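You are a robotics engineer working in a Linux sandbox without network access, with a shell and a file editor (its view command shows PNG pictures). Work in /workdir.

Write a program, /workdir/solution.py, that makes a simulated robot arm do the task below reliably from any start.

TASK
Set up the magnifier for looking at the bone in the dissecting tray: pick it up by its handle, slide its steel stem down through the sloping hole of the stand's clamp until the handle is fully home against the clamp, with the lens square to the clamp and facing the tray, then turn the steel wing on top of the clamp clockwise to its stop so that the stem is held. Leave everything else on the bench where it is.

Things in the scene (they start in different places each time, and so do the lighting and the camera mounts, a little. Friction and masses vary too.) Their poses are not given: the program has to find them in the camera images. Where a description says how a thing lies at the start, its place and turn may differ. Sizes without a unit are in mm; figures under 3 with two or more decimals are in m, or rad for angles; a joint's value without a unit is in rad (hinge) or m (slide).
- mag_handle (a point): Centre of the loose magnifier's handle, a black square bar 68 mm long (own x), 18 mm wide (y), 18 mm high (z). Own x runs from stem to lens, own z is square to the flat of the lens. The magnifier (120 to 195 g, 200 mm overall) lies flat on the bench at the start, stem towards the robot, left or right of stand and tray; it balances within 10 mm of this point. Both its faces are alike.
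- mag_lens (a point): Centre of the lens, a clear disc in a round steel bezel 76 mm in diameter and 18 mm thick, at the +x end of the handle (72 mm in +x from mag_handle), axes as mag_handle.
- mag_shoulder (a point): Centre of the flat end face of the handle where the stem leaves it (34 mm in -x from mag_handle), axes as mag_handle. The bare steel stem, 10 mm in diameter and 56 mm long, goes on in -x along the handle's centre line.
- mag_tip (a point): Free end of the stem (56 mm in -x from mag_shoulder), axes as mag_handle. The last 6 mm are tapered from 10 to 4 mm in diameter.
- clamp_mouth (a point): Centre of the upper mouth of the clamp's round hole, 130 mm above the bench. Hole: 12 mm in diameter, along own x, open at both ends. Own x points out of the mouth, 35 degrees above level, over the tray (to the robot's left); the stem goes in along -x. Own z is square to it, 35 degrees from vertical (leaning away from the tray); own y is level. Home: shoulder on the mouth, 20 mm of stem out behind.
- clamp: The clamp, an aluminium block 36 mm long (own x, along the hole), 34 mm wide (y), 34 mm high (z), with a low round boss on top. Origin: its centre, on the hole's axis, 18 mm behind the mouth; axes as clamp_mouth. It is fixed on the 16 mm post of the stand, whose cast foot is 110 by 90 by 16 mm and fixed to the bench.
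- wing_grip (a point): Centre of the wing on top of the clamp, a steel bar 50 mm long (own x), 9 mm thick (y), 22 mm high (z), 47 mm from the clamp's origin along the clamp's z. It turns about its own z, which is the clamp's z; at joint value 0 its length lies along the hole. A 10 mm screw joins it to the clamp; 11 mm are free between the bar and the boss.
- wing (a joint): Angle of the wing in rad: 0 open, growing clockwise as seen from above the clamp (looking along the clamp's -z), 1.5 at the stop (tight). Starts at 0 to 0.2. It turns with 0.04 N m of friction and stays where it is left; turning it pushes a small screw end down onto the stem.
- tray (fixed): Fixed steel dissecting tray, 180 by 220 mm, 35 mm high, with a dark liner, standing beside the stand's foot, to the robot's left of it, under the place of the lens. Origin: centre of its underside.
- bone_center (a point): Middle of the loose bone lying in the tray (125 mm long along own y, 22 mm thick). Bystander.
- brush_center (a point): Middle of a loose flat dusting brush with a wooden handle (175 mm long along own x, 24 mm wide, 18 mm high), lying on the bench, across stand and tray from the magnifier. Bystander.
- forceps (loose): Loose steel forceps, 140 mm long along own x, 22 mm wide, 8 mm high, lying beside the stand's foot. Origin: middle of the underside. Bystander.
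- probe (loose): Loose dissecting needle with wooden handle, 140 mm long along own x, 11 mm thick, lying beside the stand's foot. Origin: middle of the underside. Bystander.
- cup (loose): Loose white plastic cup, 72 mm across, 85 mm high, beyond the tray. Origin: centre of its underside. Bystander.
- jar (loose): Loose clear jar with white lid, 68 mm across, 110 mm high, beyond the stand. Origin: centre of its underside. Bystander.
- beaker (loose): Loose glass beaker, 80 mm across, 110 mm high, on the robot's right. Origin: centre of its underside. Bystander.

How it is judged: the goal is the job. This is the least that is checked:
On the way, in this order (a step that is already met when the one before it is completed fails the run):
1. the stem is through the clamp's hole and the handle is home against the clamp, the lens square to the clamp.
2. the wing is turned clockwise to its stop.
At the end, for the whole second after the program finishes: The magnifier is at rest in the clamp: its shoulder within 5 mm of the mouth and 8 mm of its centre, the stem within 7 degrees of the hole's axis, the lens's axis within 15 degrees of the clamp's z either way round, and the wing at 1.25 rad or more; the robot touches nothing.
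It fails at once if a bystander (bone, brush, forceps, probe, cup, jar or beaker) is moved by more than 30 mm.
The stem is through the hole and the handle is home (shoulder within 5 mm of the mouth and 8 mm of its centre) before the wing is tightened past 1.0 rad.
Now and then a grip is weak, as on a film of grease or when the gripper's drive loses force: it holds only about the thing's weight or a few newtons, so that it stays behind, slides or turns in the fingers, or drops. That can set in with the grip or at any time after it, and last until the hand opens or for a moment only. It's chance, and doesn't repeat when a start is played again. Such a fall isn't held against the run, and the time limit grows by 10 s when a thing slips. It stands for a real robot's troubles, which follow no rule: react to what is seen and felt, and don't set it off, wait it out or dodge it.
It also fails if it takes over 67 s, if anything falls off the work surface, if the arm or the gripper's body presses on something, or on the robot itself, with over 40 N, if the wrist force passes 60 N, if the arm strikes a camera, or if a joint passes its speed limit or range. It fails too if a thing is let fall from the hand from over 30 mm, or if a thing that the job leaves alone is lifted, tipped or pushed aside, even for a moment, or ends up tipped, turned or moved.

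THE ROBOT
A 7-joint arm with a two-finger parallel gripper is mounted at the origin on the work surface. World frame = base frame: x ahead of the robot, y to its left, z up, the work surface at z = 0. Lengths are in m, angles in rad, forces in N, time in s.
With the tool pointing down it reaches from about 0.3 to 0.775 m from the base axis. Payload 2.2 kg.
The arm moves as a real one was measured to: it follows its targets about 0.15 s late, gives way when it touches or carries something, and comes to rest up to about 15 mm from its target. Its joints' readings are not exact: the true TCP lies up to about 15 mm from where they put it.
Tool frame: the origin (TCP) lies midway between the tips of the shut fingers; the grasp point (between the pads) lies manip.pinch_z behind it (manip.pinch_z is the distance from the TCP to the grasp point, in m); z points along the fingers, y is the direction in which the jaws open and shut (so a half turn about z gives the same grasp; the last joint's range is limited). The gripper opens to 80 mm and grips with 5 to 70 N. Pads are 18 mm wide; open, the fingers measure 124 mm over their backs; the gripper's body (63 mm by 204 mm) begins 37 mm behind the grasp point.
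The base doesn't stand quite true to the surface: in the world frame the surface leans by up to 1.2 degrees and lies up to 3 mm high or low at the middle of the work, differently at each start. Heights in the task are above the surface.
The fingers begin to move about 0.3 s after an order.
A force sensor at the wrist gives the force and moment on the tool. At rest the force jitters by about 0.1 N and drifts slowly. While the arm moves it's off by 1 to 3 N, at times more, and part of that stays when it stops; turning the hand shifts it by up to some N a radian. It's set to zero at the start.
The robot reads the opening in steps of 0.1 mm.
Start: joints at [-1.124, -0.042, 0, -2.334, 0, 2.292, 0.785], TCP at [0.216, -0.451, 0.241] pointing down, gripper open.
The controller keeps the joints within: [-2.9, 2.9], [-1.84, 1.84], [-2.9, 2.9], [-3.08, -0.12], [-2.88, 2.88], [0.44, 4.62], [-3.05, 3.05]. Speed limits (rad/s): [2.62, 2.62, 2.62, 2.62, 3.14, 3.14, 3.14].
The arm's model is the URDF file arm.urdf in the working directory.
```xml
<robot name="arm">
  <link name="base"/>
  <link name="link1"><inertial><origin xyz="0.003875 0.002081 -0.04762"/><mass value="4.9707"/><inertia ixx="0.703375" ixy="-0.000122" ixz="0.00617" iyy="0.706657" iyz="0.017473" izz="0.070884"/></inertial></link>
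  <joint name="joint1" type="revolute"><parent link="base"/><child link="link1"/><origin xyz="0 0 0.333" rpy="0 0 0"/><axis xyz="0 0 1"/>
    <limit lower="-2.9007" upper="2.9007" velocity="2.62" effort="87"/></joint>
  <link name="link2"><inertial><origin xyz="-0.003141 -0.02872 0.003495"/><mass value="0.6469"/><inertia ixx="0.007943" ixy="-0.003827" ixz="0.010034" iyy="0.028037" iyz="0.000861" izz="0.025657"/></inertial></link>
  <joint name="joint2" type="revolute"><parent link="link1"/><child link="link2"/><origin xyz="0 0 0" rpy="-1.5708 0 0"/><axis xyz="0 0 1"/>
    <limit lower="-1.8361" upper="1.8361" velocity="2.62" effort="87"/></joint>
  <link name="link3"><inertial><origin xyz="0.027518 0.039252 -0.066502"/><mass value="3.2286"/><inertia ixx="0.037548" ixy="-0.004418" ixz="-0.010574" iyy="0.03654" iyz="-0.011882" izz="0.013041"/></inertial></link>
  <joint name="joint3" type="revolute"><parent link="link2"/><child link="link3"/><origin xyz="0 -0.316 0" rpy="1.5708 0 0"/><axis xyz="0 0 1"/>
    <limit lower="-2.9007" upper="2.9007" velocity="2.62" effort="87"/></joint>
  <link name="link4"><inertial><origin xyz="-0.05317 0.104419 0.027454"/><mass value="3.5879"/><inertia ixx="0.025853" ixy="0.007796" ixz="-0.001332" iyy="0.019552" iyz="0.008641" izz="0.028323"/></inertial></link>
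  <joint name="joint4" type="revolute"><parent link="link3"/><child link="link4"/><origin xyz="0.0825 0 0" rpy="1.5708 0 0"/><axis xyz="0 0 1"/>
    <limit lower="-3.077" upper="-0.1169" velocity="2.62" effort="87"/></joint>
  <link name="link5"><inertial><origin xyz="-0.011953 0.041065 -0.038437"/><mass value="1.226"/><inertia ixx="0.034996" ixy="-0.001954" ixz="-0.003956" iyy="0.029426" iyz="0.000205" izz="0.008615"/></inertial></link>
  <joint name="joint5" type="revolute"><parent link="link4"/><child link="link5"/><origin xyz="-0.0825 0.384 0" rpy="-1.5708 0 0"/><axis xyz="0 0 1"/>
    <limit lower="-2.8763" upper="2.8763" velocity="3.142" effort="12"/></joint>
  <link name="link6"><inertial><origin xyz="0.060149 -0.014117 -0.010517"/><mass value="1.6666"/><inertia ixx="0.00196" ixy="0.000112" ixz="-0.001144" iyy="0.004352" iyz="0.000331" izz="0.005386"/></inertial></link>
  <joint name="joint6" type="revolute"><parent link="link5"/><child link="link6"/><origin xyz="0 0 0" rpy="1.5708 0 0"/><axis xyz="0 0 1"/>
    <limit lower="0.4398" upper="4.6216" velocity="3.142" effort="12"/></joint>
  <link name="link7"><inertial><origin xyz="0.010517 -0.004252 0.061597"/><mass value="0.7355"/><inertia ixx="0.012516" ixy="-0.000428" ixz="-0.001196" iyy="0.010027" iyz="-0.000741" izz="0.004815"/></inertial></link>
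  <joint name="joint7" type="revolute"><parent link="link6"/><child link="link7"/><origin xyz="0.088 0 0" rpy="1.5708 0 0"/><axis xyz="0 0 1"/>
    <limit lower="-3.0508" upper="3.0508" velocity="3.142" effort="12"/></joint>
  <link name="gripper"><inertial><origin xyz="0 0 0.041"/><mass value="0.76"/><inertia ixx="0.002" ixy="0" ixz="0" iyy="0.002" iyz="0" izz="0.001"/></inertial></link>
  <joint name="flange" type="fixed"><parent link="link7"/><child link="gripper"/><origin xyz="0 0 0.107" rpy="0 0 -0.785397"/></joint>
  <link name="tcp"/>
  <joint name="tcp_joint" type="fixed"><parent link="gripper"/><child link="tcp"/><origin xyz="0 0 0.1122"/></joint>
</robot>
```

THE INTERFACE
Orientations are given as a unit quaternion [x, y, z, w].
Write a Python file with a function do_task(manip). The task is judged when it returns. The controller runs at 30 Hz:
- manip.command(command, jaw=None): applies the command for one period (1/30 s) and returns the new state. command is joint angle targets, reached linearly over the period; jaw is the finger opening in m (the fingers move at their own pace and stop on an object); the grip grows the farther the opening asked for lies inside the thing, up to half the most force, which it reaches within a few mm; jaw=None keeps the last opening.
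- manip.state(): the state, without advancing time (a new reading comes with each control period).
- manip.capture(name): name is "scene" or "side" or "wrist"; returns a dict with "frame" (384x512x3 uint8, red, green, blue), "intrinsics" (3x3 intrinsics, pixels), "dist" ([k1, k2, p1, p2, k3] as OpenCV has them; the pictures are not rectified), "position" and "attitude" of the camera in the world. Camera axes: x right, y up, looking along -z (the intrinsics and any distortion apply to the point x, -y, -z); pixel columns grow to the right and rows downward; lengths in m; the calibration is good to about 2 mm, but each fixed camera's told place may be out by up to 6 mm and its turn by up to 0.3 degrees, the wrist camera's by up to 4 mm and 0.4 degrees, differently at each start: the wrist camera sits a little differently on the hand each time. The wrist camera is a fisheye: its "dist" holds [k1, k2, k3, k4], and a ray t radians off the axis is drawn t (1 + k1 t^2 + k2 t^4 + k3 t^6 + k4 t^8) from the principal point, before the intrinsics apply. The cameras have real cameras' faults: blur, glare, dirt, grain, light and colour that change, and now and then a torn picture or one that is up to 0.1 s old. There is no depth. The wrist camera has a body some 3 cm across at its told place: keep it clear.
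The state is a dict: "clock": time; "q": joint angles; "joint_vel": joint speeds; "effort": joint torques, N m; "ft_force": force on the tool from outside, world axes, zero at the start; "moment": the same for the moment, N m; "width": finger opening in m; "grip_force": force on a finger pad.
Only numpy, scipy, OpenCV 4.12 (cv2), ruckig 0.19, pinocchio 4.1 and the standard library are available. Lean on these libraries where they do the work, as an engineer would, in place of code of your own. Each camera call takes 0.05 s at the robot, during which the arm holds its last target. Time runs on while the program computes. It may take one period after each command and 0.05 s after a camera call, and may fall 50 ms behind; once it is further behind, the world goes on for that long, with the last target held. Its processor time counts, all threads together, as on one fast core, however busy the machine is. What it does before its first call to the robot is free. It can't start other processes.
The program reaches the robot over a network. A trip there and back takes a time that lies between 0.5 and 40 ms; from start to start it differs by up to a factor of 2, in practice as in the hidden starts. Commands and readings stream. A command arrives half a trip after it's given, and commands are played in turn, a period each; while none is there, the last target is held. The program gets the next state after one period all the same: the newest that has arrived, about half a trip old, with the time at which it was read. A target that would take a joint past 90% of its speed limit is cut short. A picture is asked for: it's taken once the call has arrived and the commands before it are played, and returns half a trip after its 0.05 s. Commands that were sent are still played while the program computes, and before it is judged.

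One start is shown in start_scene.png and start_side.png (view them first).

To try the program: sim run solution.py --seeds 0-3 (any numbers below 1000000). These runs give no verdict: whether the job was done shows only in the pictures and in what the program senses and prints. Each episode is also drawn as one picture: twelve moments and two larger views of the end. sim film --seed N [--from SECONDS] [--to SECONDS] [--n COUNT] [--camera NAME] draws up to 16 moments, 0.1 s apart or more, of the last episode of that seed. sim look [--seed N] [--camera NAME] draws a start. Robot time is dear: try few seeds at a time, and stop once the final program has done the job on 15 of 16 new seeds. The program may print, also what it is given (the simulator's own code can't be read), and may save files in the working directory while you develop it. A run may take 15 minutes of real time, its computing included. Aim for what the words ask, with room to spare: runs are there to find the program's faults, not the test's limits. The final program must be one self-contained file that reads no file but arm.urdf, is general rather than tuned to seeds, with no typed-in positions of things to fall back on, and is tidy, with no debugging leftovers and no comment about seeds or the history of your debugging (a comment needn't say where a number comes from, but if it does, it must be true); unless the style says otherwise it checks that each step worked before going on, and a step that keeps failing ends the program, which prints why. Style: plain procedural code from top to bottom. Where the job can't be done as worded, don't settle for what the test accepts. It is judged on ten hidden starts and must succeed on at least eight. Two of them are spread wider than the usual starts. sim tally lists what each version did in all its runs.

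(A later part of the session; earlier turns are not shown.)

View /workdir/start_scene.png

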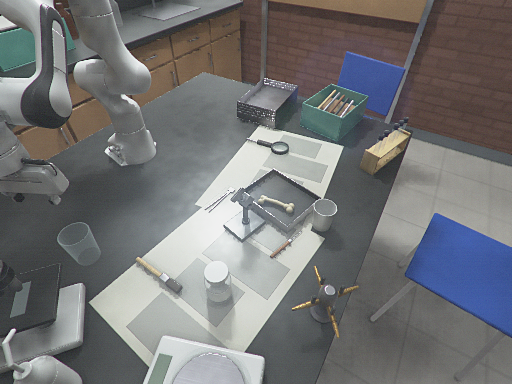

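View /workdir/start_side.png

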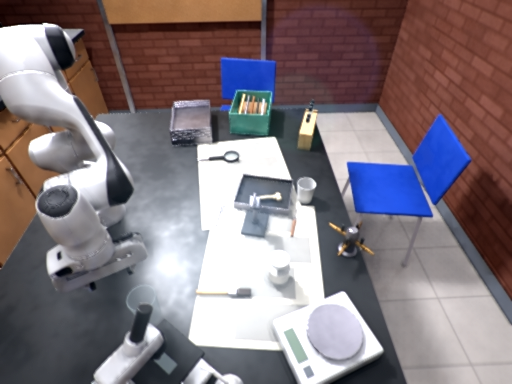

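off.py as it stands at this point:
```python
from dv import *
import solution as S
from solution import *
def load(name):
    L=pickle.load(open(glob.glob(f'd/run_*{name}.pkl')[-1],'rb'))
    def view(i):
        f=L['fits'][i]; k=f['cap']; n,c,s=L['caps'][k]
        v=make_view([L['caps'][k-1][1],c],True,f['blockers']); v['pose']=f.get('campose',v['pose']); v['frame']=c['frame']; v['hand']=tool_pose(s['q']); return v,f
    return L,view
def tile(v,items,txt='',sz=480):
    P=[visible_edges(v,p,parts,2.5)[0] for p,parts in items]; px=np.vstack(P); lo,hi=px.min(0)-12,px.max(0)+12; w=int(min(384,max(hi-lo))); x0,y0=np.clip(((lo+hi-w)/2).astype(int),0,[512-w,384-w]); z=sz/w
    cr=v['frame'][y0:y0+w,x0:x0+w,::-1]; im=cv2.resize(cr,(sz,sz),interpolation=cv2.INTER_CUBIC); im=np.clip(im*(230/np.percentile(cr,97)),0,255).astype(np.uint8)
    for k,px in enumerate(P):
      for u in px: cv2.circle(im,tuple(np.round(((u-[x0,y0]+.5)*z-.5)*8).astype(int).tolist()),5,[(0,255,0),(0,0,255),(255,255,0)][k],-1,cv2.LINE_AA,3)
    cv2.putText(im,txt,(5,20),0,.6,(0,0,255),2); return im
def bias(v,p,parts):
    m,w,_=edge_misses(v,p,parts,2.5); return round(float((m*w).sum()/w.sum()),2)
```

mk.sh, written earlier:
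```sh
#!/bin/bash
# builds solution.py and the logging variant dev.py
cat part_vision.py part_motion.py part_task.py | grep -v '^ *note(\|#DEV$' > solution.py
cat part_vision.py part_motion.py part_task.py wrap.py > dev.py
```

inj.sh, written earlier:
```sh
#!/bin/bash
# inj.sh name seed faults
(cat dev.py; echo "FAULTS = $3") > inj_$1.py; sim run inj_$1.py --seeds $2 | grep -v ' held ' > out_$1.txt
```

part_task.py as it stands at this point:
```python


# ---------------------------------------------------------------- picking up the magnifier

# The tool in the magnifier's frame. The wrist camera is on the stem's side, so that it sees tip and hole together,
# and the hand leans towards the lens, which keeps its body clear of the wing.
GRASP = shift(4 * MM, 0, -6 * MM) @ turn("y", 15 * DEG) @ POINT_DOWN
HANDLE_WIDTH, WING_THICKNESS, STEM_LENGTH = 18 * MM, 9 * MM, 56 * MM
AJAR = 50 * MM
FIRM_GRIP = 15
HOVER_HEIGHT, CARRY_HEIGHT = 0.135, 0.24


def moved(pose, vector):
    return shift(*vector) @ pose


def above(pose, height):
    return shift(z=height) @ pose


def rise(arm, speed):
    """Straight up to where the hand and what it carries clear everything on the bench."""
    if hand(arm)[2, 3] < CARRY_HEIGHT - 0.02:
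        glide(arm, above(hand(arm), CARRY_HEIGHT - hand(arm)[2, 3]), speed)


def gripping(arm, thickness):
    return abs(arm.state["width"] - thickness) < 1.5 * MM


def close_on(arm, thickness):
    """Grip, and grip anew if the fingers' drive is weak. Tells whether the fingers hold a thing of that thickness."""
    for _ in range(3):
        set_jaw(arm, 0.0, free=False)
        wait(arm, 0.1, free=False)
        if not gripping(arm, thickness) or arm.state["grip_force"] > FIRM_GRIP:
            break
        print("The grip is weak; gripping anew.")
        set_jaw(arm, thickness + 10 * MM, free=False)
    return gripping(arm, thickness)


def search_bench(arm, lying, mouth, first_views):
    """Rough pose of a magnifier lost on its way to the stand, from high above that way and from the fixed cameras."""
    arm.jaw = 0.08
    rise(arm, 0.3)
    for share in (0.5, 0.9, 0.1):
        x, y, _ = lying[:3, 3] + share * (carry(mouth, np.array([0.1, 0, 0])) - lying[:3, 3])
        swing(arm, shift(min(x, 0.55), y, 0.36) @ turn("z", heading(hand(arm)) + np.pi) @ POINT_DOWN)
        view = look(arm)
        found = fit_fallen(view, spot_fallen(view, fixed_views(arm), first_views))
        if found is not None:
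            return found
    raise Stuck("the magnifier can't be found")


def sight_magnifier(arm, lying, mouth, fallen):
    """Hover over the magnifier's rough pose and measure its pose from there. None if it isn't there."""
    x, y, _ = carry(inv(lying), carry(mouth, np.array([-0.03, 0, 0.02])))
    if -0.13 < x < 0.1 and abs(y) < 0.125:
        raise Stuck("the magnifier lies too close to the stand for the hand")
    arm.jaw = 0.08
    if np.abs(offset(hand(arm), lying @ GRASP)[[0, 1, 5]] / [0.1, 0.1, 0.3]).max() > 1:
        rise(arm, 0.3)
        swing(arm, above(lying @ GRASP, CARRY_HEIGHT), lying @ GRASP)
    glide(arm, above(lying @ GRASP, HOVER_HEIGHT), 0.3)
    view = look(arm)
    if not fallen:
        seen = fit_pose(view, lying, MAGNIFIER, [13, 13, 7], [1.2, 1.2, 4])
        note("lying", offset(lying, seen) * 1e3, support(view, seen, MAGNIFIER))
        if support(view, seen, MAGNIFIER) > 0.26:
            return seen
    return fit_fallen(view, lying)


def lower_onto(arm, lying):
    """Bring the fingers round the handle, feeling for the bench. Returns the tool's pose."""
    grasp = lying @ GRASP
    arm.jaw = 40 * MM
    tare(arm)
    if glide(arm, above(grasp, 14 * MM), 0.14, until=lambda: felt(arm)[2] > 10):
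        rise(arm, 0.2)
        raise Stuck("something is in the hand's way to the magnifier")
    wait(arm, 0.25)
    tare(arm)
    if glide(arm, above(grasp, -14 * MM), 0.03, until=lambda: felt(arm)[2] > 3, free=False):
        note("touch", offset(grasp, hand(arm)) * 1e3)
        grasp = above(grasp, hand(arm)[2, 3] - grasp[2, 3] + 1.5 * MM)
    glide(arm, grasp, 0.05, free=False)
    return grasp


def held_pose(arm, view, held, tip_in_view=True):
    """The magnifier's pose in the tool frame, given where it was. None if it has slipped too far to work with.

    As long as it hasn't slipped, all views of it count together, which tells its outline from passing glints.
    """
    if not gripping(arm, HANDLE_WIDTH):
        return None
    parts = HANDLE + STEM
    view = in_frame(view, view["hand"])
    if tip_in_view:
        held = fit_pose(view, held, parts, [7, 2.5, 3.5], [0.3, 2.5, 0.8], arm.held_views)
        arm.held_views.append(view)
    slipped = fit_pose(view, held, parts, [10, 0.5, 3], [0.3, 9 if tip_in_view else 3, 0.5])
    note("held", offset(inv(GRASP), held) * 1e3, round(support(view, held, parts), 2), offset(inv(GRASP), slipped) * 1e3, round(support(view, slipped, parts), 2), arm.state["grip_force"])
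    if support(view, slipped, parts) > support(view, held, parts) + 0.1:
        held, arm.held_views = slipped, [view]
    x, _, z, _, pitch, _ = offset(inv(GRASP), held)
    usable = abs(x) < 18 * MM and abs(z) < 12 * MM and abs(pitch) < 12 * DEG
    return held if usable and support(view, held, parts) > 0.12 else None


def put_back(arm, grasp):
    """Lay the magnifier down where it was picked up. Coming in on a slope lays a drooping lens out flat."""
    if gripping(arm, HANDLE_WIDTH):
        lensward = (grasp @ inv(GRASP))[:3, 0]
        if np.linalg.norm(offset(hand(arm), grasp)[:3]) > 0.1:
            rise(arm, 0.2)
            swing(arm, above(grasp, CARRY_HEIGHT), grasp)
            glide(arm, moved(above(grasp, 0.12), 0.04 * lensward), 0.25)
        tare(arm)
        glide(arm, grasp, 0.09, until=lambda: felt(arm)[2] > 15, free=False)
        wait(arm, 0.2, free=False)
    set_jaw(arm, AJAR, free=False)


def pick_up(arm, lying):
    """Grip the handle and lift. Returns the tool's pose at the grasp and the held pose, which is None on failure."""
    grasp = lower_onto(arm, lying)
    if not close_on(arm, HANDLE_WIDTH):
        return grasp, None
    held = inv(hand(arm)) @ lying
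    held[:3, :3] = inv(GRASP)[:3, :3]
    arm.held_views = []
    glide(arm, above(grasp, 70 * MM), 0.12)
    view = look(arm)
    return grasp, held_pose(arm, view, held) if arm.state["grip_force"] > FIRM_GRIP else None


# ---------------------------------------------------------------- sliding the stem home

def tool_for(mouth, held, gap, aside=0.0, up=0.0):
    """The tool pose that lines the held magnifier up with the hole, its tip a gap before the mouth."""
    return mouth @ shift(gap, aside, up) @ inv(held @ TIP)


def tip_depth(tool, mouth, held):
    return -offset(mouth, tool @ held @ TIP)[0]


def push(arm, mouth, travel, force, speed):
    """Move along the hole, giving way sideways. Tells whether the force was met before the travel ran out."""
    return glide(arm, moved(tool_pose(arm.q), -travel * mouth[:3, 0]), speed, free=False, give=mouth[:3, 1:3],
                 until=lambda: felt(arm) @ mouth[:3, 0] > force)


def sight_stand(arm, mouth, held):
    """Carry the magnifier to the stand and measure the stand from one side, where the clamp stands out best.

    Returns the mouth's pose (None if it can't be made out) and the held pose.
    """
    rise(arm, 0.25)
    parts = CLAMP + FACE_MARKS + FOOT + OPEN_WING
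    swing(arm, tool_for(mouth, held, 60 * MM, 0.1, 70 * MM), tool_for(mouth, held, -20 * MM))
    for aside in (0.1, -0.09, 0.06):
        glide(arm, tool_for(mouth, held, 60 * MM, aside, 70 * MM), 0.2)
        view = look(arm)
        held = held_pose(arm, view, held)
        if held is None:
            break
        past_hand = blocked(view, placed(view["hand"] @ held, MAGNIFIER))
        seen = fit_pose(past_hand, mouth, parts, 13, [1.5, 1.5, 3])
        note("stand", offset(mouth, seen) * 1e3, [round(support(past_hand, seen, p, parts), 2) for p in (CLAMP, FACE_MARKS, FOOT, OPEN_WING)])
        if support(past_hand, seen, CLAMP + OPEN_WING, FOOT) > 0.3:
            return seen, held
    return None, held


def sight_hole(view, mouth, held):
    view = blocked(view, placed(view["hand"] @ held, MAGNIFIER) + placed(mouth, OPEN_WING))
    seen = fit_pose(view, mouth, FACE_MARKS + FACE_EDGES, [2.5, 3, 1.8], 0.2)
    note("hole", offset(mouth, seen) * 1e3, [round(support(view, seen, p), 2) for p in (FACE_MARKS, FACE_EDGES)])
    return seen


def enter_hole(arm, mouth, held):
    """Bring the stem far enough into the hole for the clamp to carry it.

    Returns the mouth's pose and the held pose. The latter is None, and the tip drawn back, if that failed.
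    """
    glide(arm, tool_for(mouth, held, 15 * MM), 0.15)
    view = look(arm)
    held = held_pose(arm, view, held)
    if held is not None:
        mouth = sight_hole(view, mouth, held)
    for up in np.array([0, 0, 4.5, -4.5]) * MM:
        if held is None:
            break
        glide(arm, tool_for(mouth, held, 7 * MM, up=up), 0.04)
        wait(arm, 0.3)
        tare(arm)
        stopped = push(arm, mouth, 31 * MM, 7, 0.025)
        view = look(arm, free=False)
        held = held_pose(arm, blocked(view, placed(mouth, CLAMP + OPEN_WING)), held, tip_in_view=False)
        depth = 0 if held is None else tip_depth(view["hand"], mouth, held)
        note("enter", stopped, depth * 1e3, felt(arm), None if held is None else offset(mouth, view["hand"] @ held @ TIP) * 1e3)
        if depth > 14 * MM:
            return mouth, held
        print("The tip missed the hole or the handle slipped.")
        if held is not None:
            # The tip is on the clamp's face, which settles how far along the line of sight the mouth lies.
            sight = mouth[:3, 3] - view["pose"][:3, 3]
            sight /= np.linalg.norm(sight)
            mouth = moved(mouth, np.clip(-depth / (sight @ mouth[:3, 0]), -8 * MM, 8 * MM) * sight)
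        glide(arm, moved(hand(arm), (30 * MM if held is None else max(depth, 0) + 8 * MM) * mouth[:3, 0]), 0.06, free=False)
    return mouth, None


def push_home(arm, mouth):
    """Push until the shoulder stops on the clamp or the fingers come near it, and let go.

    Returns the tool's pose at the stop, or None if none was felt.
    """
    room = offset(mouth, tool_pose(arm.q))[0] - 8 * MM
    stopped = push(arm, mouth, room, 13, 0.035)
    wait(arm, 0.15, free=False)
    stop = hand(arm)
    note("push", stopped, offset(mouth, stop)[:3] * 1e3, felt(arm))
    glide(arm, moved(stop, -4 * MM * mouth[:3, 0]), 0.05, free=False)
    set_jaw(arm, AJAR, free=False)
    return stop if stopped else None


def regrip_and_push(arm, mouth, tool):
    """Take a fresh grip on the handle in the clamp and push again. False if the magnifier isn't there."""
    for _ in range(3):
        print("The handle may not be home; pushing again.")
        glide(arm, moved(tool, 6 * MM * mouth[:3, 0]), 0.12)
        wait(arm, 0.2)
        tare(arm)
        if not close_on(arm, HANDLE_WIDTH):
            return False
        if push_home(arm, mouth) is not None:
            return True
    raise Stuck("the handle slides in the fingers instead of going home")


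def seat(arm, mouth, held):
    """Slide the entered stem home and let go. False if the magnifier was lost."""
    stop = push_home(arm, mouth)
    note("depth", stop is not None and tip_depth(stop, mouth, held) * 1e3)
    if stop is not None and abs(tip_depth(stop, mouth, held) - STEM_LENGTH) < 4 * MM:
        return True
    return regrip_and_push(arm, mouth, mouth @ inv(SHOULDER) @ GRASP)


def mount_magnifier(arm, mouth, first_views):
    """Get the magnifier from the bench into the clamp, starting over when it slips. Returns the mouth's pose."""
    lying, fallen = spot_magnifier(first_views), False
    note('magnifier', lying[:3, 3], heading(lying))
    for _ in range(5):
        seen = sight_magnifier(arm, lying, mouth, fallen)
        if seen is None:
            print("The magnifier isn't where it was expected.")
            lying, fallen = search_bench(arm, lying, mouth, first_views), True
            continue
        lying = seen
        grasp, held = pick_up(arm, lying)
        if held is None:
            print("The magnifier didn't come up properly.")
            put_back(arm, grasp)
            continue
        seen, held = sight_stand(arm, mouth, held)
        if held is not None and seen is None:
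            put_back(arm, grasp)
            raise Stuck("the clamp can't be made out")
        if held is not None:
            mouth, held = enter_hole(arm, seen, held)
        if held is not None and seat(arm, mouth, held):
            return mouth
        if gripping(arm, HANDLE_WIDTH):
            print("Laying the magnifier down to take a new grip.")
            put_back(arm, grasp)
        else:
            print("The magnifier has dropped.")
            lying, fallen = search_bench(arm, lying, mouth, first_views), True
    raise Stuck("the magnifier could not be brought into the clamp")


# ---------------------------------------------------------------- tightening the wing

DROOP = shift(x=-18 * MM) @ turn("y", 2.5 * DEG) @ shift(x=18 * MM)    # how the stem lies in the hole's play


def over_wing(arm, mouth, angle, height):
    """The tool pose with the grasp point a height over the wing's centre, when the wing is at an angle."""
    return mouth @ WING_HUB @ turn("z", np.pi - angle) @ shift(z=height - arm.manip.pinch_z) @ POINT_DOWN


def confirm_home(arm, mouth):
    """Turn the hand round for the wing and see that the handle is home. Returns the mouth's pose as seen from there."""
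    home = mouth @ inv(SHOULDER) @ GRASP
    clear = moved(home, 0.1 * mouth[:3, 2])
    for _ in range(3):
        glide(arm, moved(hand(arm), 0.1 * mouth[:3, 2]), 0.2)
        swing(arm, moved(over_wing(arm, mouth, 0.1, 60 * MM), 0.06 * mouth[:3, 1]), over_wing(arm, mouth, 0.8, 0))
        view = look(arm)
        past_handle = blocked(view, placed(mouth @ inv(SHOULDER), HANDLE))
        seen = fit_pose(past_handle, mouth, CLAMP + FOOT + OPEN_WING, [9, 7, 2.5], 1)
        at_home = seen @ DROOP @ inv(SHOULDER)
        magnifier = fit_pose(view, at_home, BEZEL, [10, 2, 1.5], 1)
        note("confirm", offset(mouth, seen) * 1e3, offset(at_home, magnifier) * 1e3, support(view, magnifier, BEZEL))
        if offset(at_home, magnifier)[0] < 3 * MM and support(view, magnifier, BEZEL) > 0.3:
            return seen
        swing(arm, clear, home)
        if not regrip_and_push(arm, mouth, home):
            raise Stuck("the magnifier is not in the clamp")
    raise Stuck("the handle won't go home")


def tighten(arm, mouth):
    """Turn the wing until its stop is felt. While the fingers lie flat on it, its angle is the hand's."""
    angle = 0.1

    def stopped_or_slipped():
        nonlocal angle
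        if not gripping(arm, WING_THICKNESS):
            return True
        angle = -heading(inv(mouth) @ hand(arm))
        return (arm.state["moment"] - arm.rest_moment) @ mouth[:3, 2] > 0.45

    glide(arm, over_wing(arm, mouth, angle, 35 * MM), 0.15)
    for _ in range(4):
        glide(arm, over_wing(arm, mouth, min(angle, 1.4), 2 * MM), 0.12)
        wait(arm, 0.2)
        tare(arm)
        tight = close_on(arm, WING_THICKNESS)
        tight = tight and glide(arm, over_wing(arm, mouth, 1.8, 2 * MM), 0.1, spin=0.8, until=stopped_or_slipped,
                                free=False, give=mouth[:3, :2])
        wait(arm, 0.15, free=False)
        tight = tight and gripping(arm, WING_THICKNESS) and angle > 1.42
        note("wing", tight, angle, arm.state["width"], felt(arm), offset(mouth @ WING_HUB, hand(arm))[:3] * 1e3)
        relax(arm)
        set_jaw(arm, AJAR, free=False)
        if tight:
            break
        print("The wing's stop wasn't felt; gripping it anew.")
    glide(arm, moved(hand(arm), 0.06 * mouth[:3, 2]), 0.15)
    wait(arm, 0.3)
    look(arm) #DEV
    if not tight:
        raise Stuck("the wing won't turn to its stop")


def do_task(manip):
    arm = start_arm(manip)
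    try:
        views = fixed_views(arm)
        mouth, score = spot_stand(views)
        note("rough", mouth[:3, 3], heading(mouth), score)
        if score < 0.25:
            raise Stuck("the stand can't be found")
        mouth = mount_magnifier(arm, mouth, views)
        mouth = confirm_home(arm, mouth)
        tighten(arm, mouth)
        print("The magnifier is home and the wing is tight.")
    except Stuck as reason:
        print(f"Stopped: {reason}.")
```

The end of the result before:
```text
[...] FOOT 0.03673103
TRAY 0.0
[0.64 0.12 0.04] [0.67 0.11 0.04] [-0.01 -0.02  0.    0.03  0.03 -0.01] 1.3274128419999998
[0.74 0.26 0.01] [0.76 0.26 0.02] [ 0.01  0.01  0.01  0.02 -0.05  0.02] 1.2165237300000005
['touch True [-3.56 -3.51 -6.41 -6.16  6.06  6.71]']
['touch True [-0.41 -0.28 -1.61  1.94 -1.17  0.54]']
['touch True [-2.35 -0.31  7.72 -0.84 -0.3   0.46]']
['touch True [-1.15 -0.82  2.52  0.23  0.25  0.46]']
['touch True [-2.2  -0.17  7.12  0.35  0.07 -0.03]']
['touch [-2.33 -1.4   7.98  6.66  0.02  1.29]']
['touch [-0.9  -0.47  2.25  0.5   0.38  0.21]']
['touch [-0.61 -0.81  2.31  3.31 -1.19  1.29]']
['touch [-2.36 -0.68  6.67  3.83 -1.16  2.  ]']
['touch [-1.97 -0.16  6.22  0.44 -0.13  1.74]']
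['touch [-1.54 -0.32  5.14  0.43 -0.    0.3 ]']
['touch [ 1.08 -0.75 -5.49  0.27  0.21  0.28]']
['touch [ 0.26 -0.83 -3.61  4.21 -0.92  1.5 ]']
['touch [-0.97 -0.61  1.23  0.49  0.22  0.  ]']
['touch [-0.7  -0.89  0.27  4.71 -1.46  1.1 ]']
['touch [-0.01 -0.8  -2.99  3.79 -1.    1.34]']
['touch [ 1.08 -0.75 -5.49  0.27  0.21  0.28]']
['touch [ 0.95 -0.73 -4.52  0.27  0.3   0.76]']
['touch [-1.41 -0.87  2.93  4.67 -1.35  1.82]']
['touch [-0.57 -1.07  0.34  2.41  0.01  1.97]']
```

```bash
cd /workdir && (./inj.sh c 22 "[dict(look=4,delay=0.0,jaw=0.03,dur=0.6)]"; ./inj.sh d 23 "[dict(look=2,delay=1.2,jaw=0.0179,dur=30)]"; cat out_c.txt out_d.txt)
```

```text
seed 22: stopped at 67.00 s: out of time (67.0 s, 4.12 s of it while the program computed)
  peaks (forces smoothed over 0.04 s; joint_speed as a share of its limit): {'wrist_N': 16.81, 'joint_speed': 0.64}
  printed:
    [  0.0] rough [ 0.63 -0.03  0.13] 1.518 0.507
    [  0.0] magnifier [0.44 0.31 0.01] 0.524
    [  4.3] lying [15.92 -4.77  1.48 -1.42 -2.9  -6.54] 0.511
    [  6.9] touch [-0.48 -0.66  0.27  2.24  0.04  1.52]
    [ 14.3] stand [  9.34 -12.93   4.95  -7.24  32.58 -46.83] [0.53, 0.38, 0.28, 0.3]
    [ 16.4] hole [ 0.84 -1.03 -0.29 -0.06  0.03  0.02] [0.39, 0.13]
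    [ 16.8] INJECT {'look': 4, 'delay': 0.0, 'jaw': 0.03, 'dur': 0.6, 't0': 16.375, 'said': True}
    [ 19.4] enter False 0.0 [-0.05  0.25 -0.16] None
    [ 19.4] The tip missed the hole or the handle slipped.
    [ 20.4] The magnifier has dropped.
    [ 22.3] fallen [643.55 100.87  34.71] [-14.33   6.03  -2.29   6.48 -23.71 -72.46] [0.27, 0.18, 0.41]
    [ 24.4] fallen [682.41 174.1   35.12] [-8.95  7.94 -1.88  7.76  8.81  1.94] [0.23, 0.24, 0.59]
    [ 28.1] fallen [677.91 180.54  37.91] [  3.01  -7.22   2.88  41.98  -5.83 -24.41] [-0.02, 0.34, 0.68]
    [ 28.1] The magnifier isn't where it was expected.
    [ 30.5] fallen [646.82  97.91  32.72] [-11.59 -11.06  -4.28  -0.76  52.97  62.15] [0.58, 0.65, 0.71]
    [ 34.1] fallen [639.69 107.26  42.72] [11.04  2.   10.6  17.69 56.84 15.01] [0.34, 0.52, 0.65]
    [ 36.6] touch [ 0.55 -0.23 -1.45  0.16  0.73 -0.53]
    [ 37.9] The grip is weak; gripping anew.
    [ 43.4] stand [ -3.46  -1.26  -2.22 -33.05  12.53  10.34] [0.53, 0.43, 0.33, 0.46]
    [ 45.4] hole [ 1.89  0.63 -0.13  0.01 -0.16  0.01] [0.36, 0.09]
    [ 48.4] enter False 23.787 [-0.49  0.21 -0.11] [-23.79   1.2   -0.17   6.21   2.55  -1.41]
    [ 50.5] push True [32.62  1.56 -5.65] [-2.34 12.83  9.85]
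    [ 52.0] depth 57.512
    [ 55.5] confirm [-19.15   2.39   1.31  19.37   4.68  -8.27] [ 7.68  1.67  0.45 -2.06 -7.26  9.15] 0.783
    [ 58.0] The handle may not be home; pushing again.
    [ 61.3] push True [42.92  0.22 -5.76] [-3.35 11.33 11.41]
    [ 66.3] confirm [-18.97   2.35   1.42  19.28   3.53  -9.66] [ 7.73  1.76  0.6  -2.21 -8.77  9.66] 0.755
    log d/run_24776_0659.pkl
seed 22 drawn, picture: /workdir/pics/film_42_22.png
1 run
seed 23: ran (39.98 s, 1.17 s of it while the program computed)
  peaks (forces smoothed over 0.04 s; joint_speed as a share of its limit): {'wrist_N': 16.85, 'joint_speed': 0.64}
  printed:
    [  0.0] rough [ 0.51 -0.04  0.13] 1.257 0.615
    [  0.0] magnifier [ 0.49 -0.24  0.01] 0.209
    [  4.2] lying [ 11.26 -16.57   4.89  -0.94  -0.99   7.84] 0.376
    [  6.6] touch [ 1.14 -0.36 -4.62  1.45  1.15  0.17]
    [ 10.3] INJECT {'look': 2, 'delay': 1.2, 'jaw': 0.0179, 'dur': 30, 't0': 10.291699999999999, 'said': True}
    [ 14.2] stand [  4.23 -11.5   12.48  -8.34  11.59 -25.06] [0.39, 0.29, 0.41, 0.42]
    [ 16.2] hole [ 0.72  1.67  0.42 -0.25  0.11  0.04] [0.24, 0.57]
    [ 19.2] enter False 23.577 [ 0.14  0.17 -0.28] [-23.58   0.2    0.46   0.46   1.65   1.47]
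    [ 21.6] push False [21.91  1.54 -5.32] [1.32 7.35 6.4 ]
    [ 23.0] depth False
    [ 23.0] The handle may not be home; pushing again.
    [ 25.7] push True [43.06  0.07 -4.85] [-1.08  9.78 11.68]
    [ 30.7] confirm [ -9.99   3.15  -0.73 -19.01  16.66  14.2 ] [-1.72  0.95  0.37  0.36 -4.19  5.22] 0.714
    [ 35.8] wing True 1.512 0.01 [ 2.73 -0.48  0.12] [ 2.82  2.98 -6.6 ]
    [ 38.5] The magnifier is home and the wing is tight.
    log d/run_24846_2552.pkl
seed 23 drawn, picture: /workdir/pics/film_43_23.png
1 run
```

```bash
cd /workdir && cat > /tmp/s.py <<'E'
import sys; sys.path.insert(0,'/workdir')
from off import *
L,view=load('24776_0659'); n=len(L['fits'])
ims=[]
for i in (n-4,n-2):
    v,f=view(i); g=L['fits'][i+1]
    ims.append(tile(v,[(f['pose'],f['parts']),(g['pose'],g['parts'])],sz=768))
    ims.append(tile({**v},[(f['guess'],f['parts']),(g['pose'],g['parts'])],'guess',sz=768))
grid(ims[:2],2,'m1.png')
E
OMP_NUM_THREADS=1 python3 /tmp/s.py
```

View /workdir/m1.png

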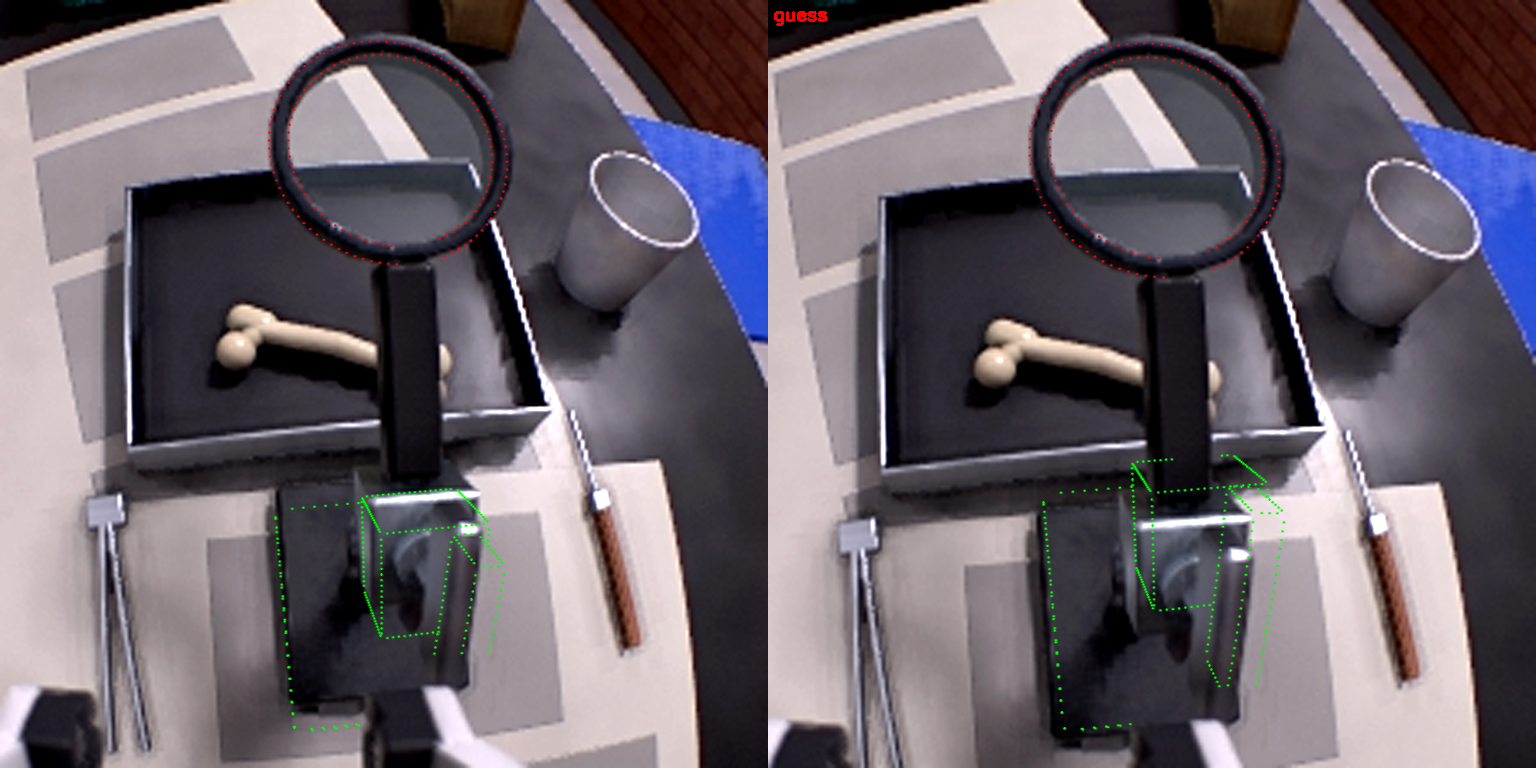

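```bash
cd /workdir && cat > conf.py <<'E'
from off import *
import os
AT_HOME=DROOP@inv(SHOULDER)
STAND=CLAMP+FOOT+OPEN_WING
def cases():
  for fn in sorted(glob.glob('d/run_*.pkl'),key=os.path.getmtime):
    try: L,view=load(fn[-14:-4])
    except Exception as e: continue
    for i,f in enumerate(L['fits']):
        c=L['caps'][f['cap']]; h=tool_pose(c[2]['q'])
        if f['t']>20 and c[2]['width']>0.04 and f['pose'][2,3]>0.1 and len(f['parts'])>=3 and abs(f['guess'][2,3]-0.135)<0.02 and (i==0 or L['fits'][i-1]['cap']!=f['cap']):
            v,_=view(i); v['blockers']=placed(v['hand'],hand_parts(c[2]['width'])); yield fn[-14:-4],v,f
if __name__=='__main__':
  ims=[]
  for name,v,f in cases():
    parts=STAND+placed(AT_HOME,BEZEL+HANDLE)
    p=fit_pose(v,f['guess'],parts,[9,7,2.5],1)
    b=blocked(v,placed(p@AT_HOME,HANDLE))
    print(name,offset(f['guess'],p)[:3]*1e3,offset(p,f['pose'])[:3]*1e3,round(support(v,p@AT_HOME,BEZEL),2),np.array([support(b,p@shift(x=g*MM),STAND) for g in range(-14,15,2)]))
    ims.append(tile(v,[(p,parts)],name,sz=400))
  grid(ims[-15:],5,'m1.png')
E
OMP_NUM_THREADS=1 python3 conf.py
```

View /workdir/m1.png

```text
21949_5125 [-14.7    3.02  -0.46] [-3.16  0.22 -8.54] 0.74 [0.19 0.18 0.15 0.15 0.12 0.11 0.13 0.19 0.18 0.15 0.1  0.04 0.   0.02 0.02]
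22348_9947 [-10.32   6.52  -3.21] [  0.99  -1.99 -10.71] 0.76 [0.15 0.19 0.22 0.18 0.23 0.26 0.24 0.23 0.23 0.28 0.32 0.26 0.21 0.18 0.18]
22348_7661 [-3.43  1.92 -1.59] [ 0.22 -1.32 -7.21] 0.69 [0.19 0.23 0.19 0.27 0.31 0.3  0.33 0.38 0.39 0.4  0.34 0.31 0.33 0.31 0.26]
22348_8006 [-8.31  3.17  0.75] [-1.28 -0.24 -2.32] 0.64 [0.17 0.23 0.22 0.23 0.27 0.31 0.4  0.5  0.37 0.23 0.22 0.19 0.21 0.18 0.13]
22941_5830 [-11.59  11.94  -0.74] [-0.39 -0.14 -0.45] 0.68 [0.21 0.27 0.3  0.26 0.28 0.36 0.39 0.43 0.33 0.21 0.22 0.2  0.14 0.14 0.15]
22941_6544 [-7.57  2.59 -4.66] [0.63 0.36 1.19] 0.62 [0.19 0.24 0.27 0.22 0.23 0.29 0.33 0.43 0.33 0.26 0.24 0.22 0.2  0.17 0.19]
22978_9783 [-6.81  9.08  3.16] [-0.86 -0.28 -0.95] 0.69 [0.21 0.27 0.25 0.24 0.24 0.29 0.41 0.46 0.28 0.22 0.19 0.18 0.16 0.16 0.16]
22979_3595 [-9.97  8.65  0.83] [ 0.99 -0.76 -0.75] 0.79 [0.17 0.19 0.19 0.2  0.21 0.22 0.21 0.24 0.26 0.27 0.22 0.14 0.13 0.13 0.13]
22994_1210 [-14.33   4.15  -0.09] [-0.15 -0.15 -0.05] 0.7 [0.19 0.24 0.22 0.22 0.25 0.3  0.35 0.44 0.35 0.22 0.2  0.2  0.2  0.22 0.21]
22996_7807 [-6.4   4.7   0.12] [-0.23 -0.05 -1.61] 0.76 [0.19 0.25 0.3  0.32 0.27 0.3  0.38 0.45 0.42 0.29 0.24 0.23 0.19 0.15 0.13]
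23556_3621 [-6.46  6.07 -1.54] [0.61 0.31 1.53] 0.69 [0.25 0.34 0.35 0.3  0.34 0.38 0.44 0.52 0.39 0.3  0.27 0.28 0.23 0.24 0.19]
23556_3621 [-6.76  5.99 -1.92] [0.89 0.37 1.81] 0.69 [0.25 0.34 0.36 0.3  0.33 0.38 0.44 0.53 0.4  0.3  0.29 0.29 0.24 0.26 0.2 ]
23556_3621 [-6.8   5.99 -1.96] [0.75 0.27 1.83] 0.67 [0.25 0.34 0.35 0.3  0.33 0.38 0.43 0.52 0.4  0.29 0.27 0.28 0.24 0.25 0.19]
23441_4265 [-8.88 10.93 -0.97] [1.74 0.88 1.02] 0.72 [0.08 0.12 0.16 0.17 0.14 0.18 0.24 0.28 0.3  0.17 0.13 0.13 0.12 0.11 0.1 ]
23439_6086 [-8.28 -0.24 -3.05] [1.54 0.97 2.87] 0.68 [0.21 0.26 0.3  0.27 0.27 0.31 0.32 0.36 0.36 0.27 0.25 0.26 0.21 0.19 0.19]
23438_2509 [-11.95   4.55  -2.67] [ 0.76 -0.07  2.  ] 0.65 [0.12 0.18 0.22 0.17 0.16 0.22 0.31 0.41 0.32 0.17 0.18 0.16 0.15 0.15 0.12]
23499_6486 [-9.64  9.94 -0.94] [ 0.36  0.19 -0.06] 0.7 [0.11 0.18 0.21 0.19 0.16 0.23 0.24 0.3  0.26 0.15 0.16 0.17 0.15 0.17 0.15]
24233_3621 [-6.59  5.85 -1.78] [0.81 0.31 1.59] 0.7 [0.25 0.33 0.35 0.31 0.32 0.38 0.45 0.54 0.42 0.3  0.28 0.29 0.24 0.25 0.19]
24234_3856 [-11.98   5.88  -0.37] [ 0.13 -0.06  0.25] 0.73 [0.24 0.27 0.25 0.24 0.25 0.31 0.41 0.51 0.41 0.27 0.21 0.16 0.15 0.15 0.16]
24776_0659 [-11.18   5.06  -0.75] [-7.93 -2.77  2.1 ] 0.79 [0.21 0.24 0.26 0.31 0.31 0.27 0.31 0.37 0.34 0.32 0.22 0.2  0.17 0.14 0.15]
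24776_0659 [-11.06   5.07  -0.72] [-7.85 -2.82  2.21] 0.76 [0.21 0.21 0.25 0.3  0.29 0.25 0.28 0.36 0.33 0.3  0.22 0.19 0.18 0.15 0.15]
24846_2552 [-9.97  3.32 -1.09] [-0.03 -0.18  0.37] 0.67 [0.2  0.25 0.32 0.3  0.28 0.3  0.41 0.49 0.35 0.25 0.21 0.19 0.19 0.18 0.15]
```

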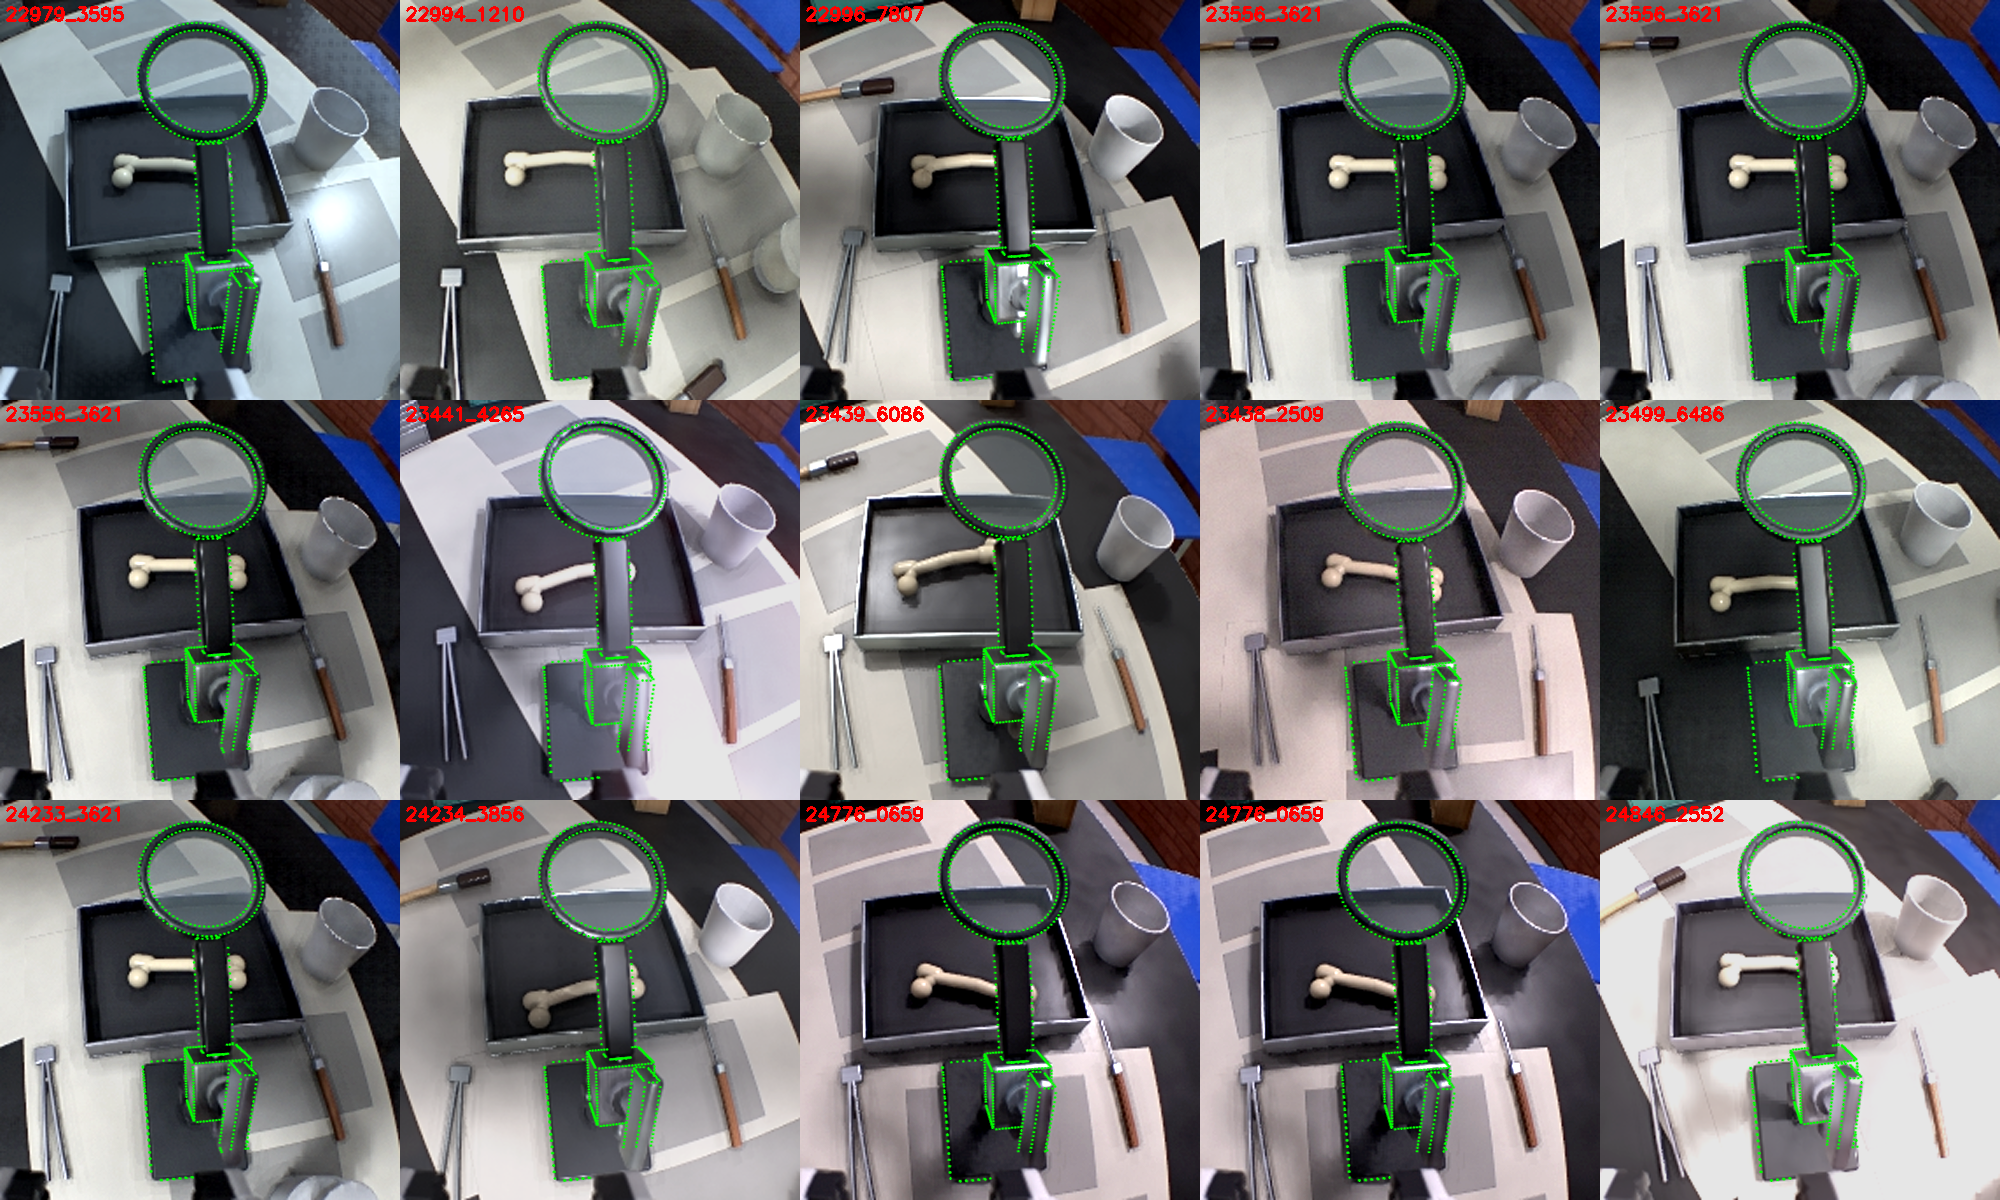

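```bash
cd /workdir && python3 - <<'E'
t=open('part_task.py').read()
old=t[t.index('def confirm_home'):t.index('def tighten')]
new='''def sight_mounted(view, mouth):
    """The mouth's pose, measured with the magnifier in the clamp. None if the handle isn't seen to be home."""
    stand = CLAMP + FOOT + OPEN_WING
    seen = fit_pose(view, mouth, stand + placed(AT_HOME, BEZEL + HANDLE), [9, 7, 2.5], 1)
    past_handle = blocked(view, placed(seen @ AT_HOME, HANDLE))
    closed, *gaps = [support(past_handle, seen @ shift(x=-gap * MM), stand) for gap in (0, *range(4, 32, 2))]
    note("confirm", offset(mouth, seen) * 1e3, support(view, seen @ AT_HOME, BEZEL), closed, max(gaps))
    return seen if support(view, seen @ AT_HOME, BEZEL) > 0.4 and max(gaps) < closed + 0.06 else None


def confirm_home(arm, mouth):
    """Turn the hand round for the wing and see that the handle is home. Returns the mouth's pose as seen from there."""
    home = mouth @ inv(SHOULDER) @ GRASP
    for _ in range(3):
        glide(arm, moved(hand(arm), 0.1 * mouth[:3, 2]), 0.2)
        swing(arm, moved(over_wing(arm, mouth, 0.1, 60 * MM), 0.06 * mouth[:3, 1]), over_wing(arm, mouth, 0.8, 0))
        seen = sight_mounted(look(arm), mouth)
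        if seen is not None:
            return seen
        swing(arm, moved(home, 0.1 * mouth[:3, 2]), home)
        if not regrip_and_push(arm, mouth, home):
            raise Stuck("the magnifier is not in the clamp")
    raise Stuck("the handle won't go home")


'''
t=t.replace(old,new)
t=t.replace('''DROOP = shift(x=-18 * MM) @ turn("y", 2.5 * DEG) @ shift(x=18 * MM)    # how the stem lies in the hole's play''','''# The magnifier in the mouth's frame when it is home, drooping by the hole's play.
AT_HOME = shift(x=-18 * MM) @ turn("y", 2.5 * DEG) @ shift(x=18 * MM) @ inv(SHOULDER)''')
open('part_task.py','w').write(t)
E
./mk.sh; sed -i 's/^AT_HOME=.*//' conf.py; cat > /tmp/s.py <<'E'
import sys; sys.path.insert(0,'/workdir')
from off import *
L,view=load('24776_0659'); ims=[]
for i,f in enumerate(L['fits']):
    if 21<f['t']<35:
        v,f=view(i); print(i,f['cap'],f['t']); ims.append(tile(v,[(f['pose'],f['parts']),(f['guess'],f['parts'])],sz=600))
grid(ims,3,'m1.png')
E
OMP_NUM_THREADS=1 python3 /tmp/s.py
```

View /workdir/m1.png

```text
9 19 22.3083
Traceback (most recent call last):
  File "/tmp/s.py", line 6, in <module>
    v,f=view(i); print(i,f['cap'],f['t']); ims.append(tile(v,[(f['pose'],f['parts']),(f['guess'],f['parts'])],sz=600))
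                                                      ~~~~^^^^^^^^^^^^^^^^^^^^^^^^^^^^^^^^^^^^^^^^^^^^^^^^^^^^^^^^^^^
  File "/workdir/off.py", line 11, in tile
    P=[visible_edges(v,p,parts,2.5)[0] for p,parts in items]; px=np.vstack(P); lo,hi=px.min(0)-12,px.max(0)+12; w=int(min(384,max(hi-lo))); x0,y0=np.clip(((lo+hi-w)/2).astype(int),0,[512-w,384-w]); z=sz/w
       ~~~~~~~~~~~~~^^^^^^^^^^^^^^^
  File "/workdir/solution.py", line 343, in visible_edges
    pixels, slopes, seen = project(view, points)
                           ~~~~~~~^^^^^^^^^^^^^^
  File "/workdir/solution.py", line 192, in project
    pixels, slopes = cv2.fisheye.projectPoints(local[None], *lens)
                     ~~~~~~~~~~~~~~~~~~~~~~~~~^^^^^^^^^^^^^^^^^^^^
cv2.error: OpenCV(4.12.0) /io/opencv/modules/calib3d/src/fisheye.cpp:88: error: (-215:Assertion failed) _K.size() == Size(3,3) && (_K.type() == CV_32F || _K.type() == CV_64F) && _D.type() == _K.type() && _D.total() == 4 in function 'projectPoints'
```

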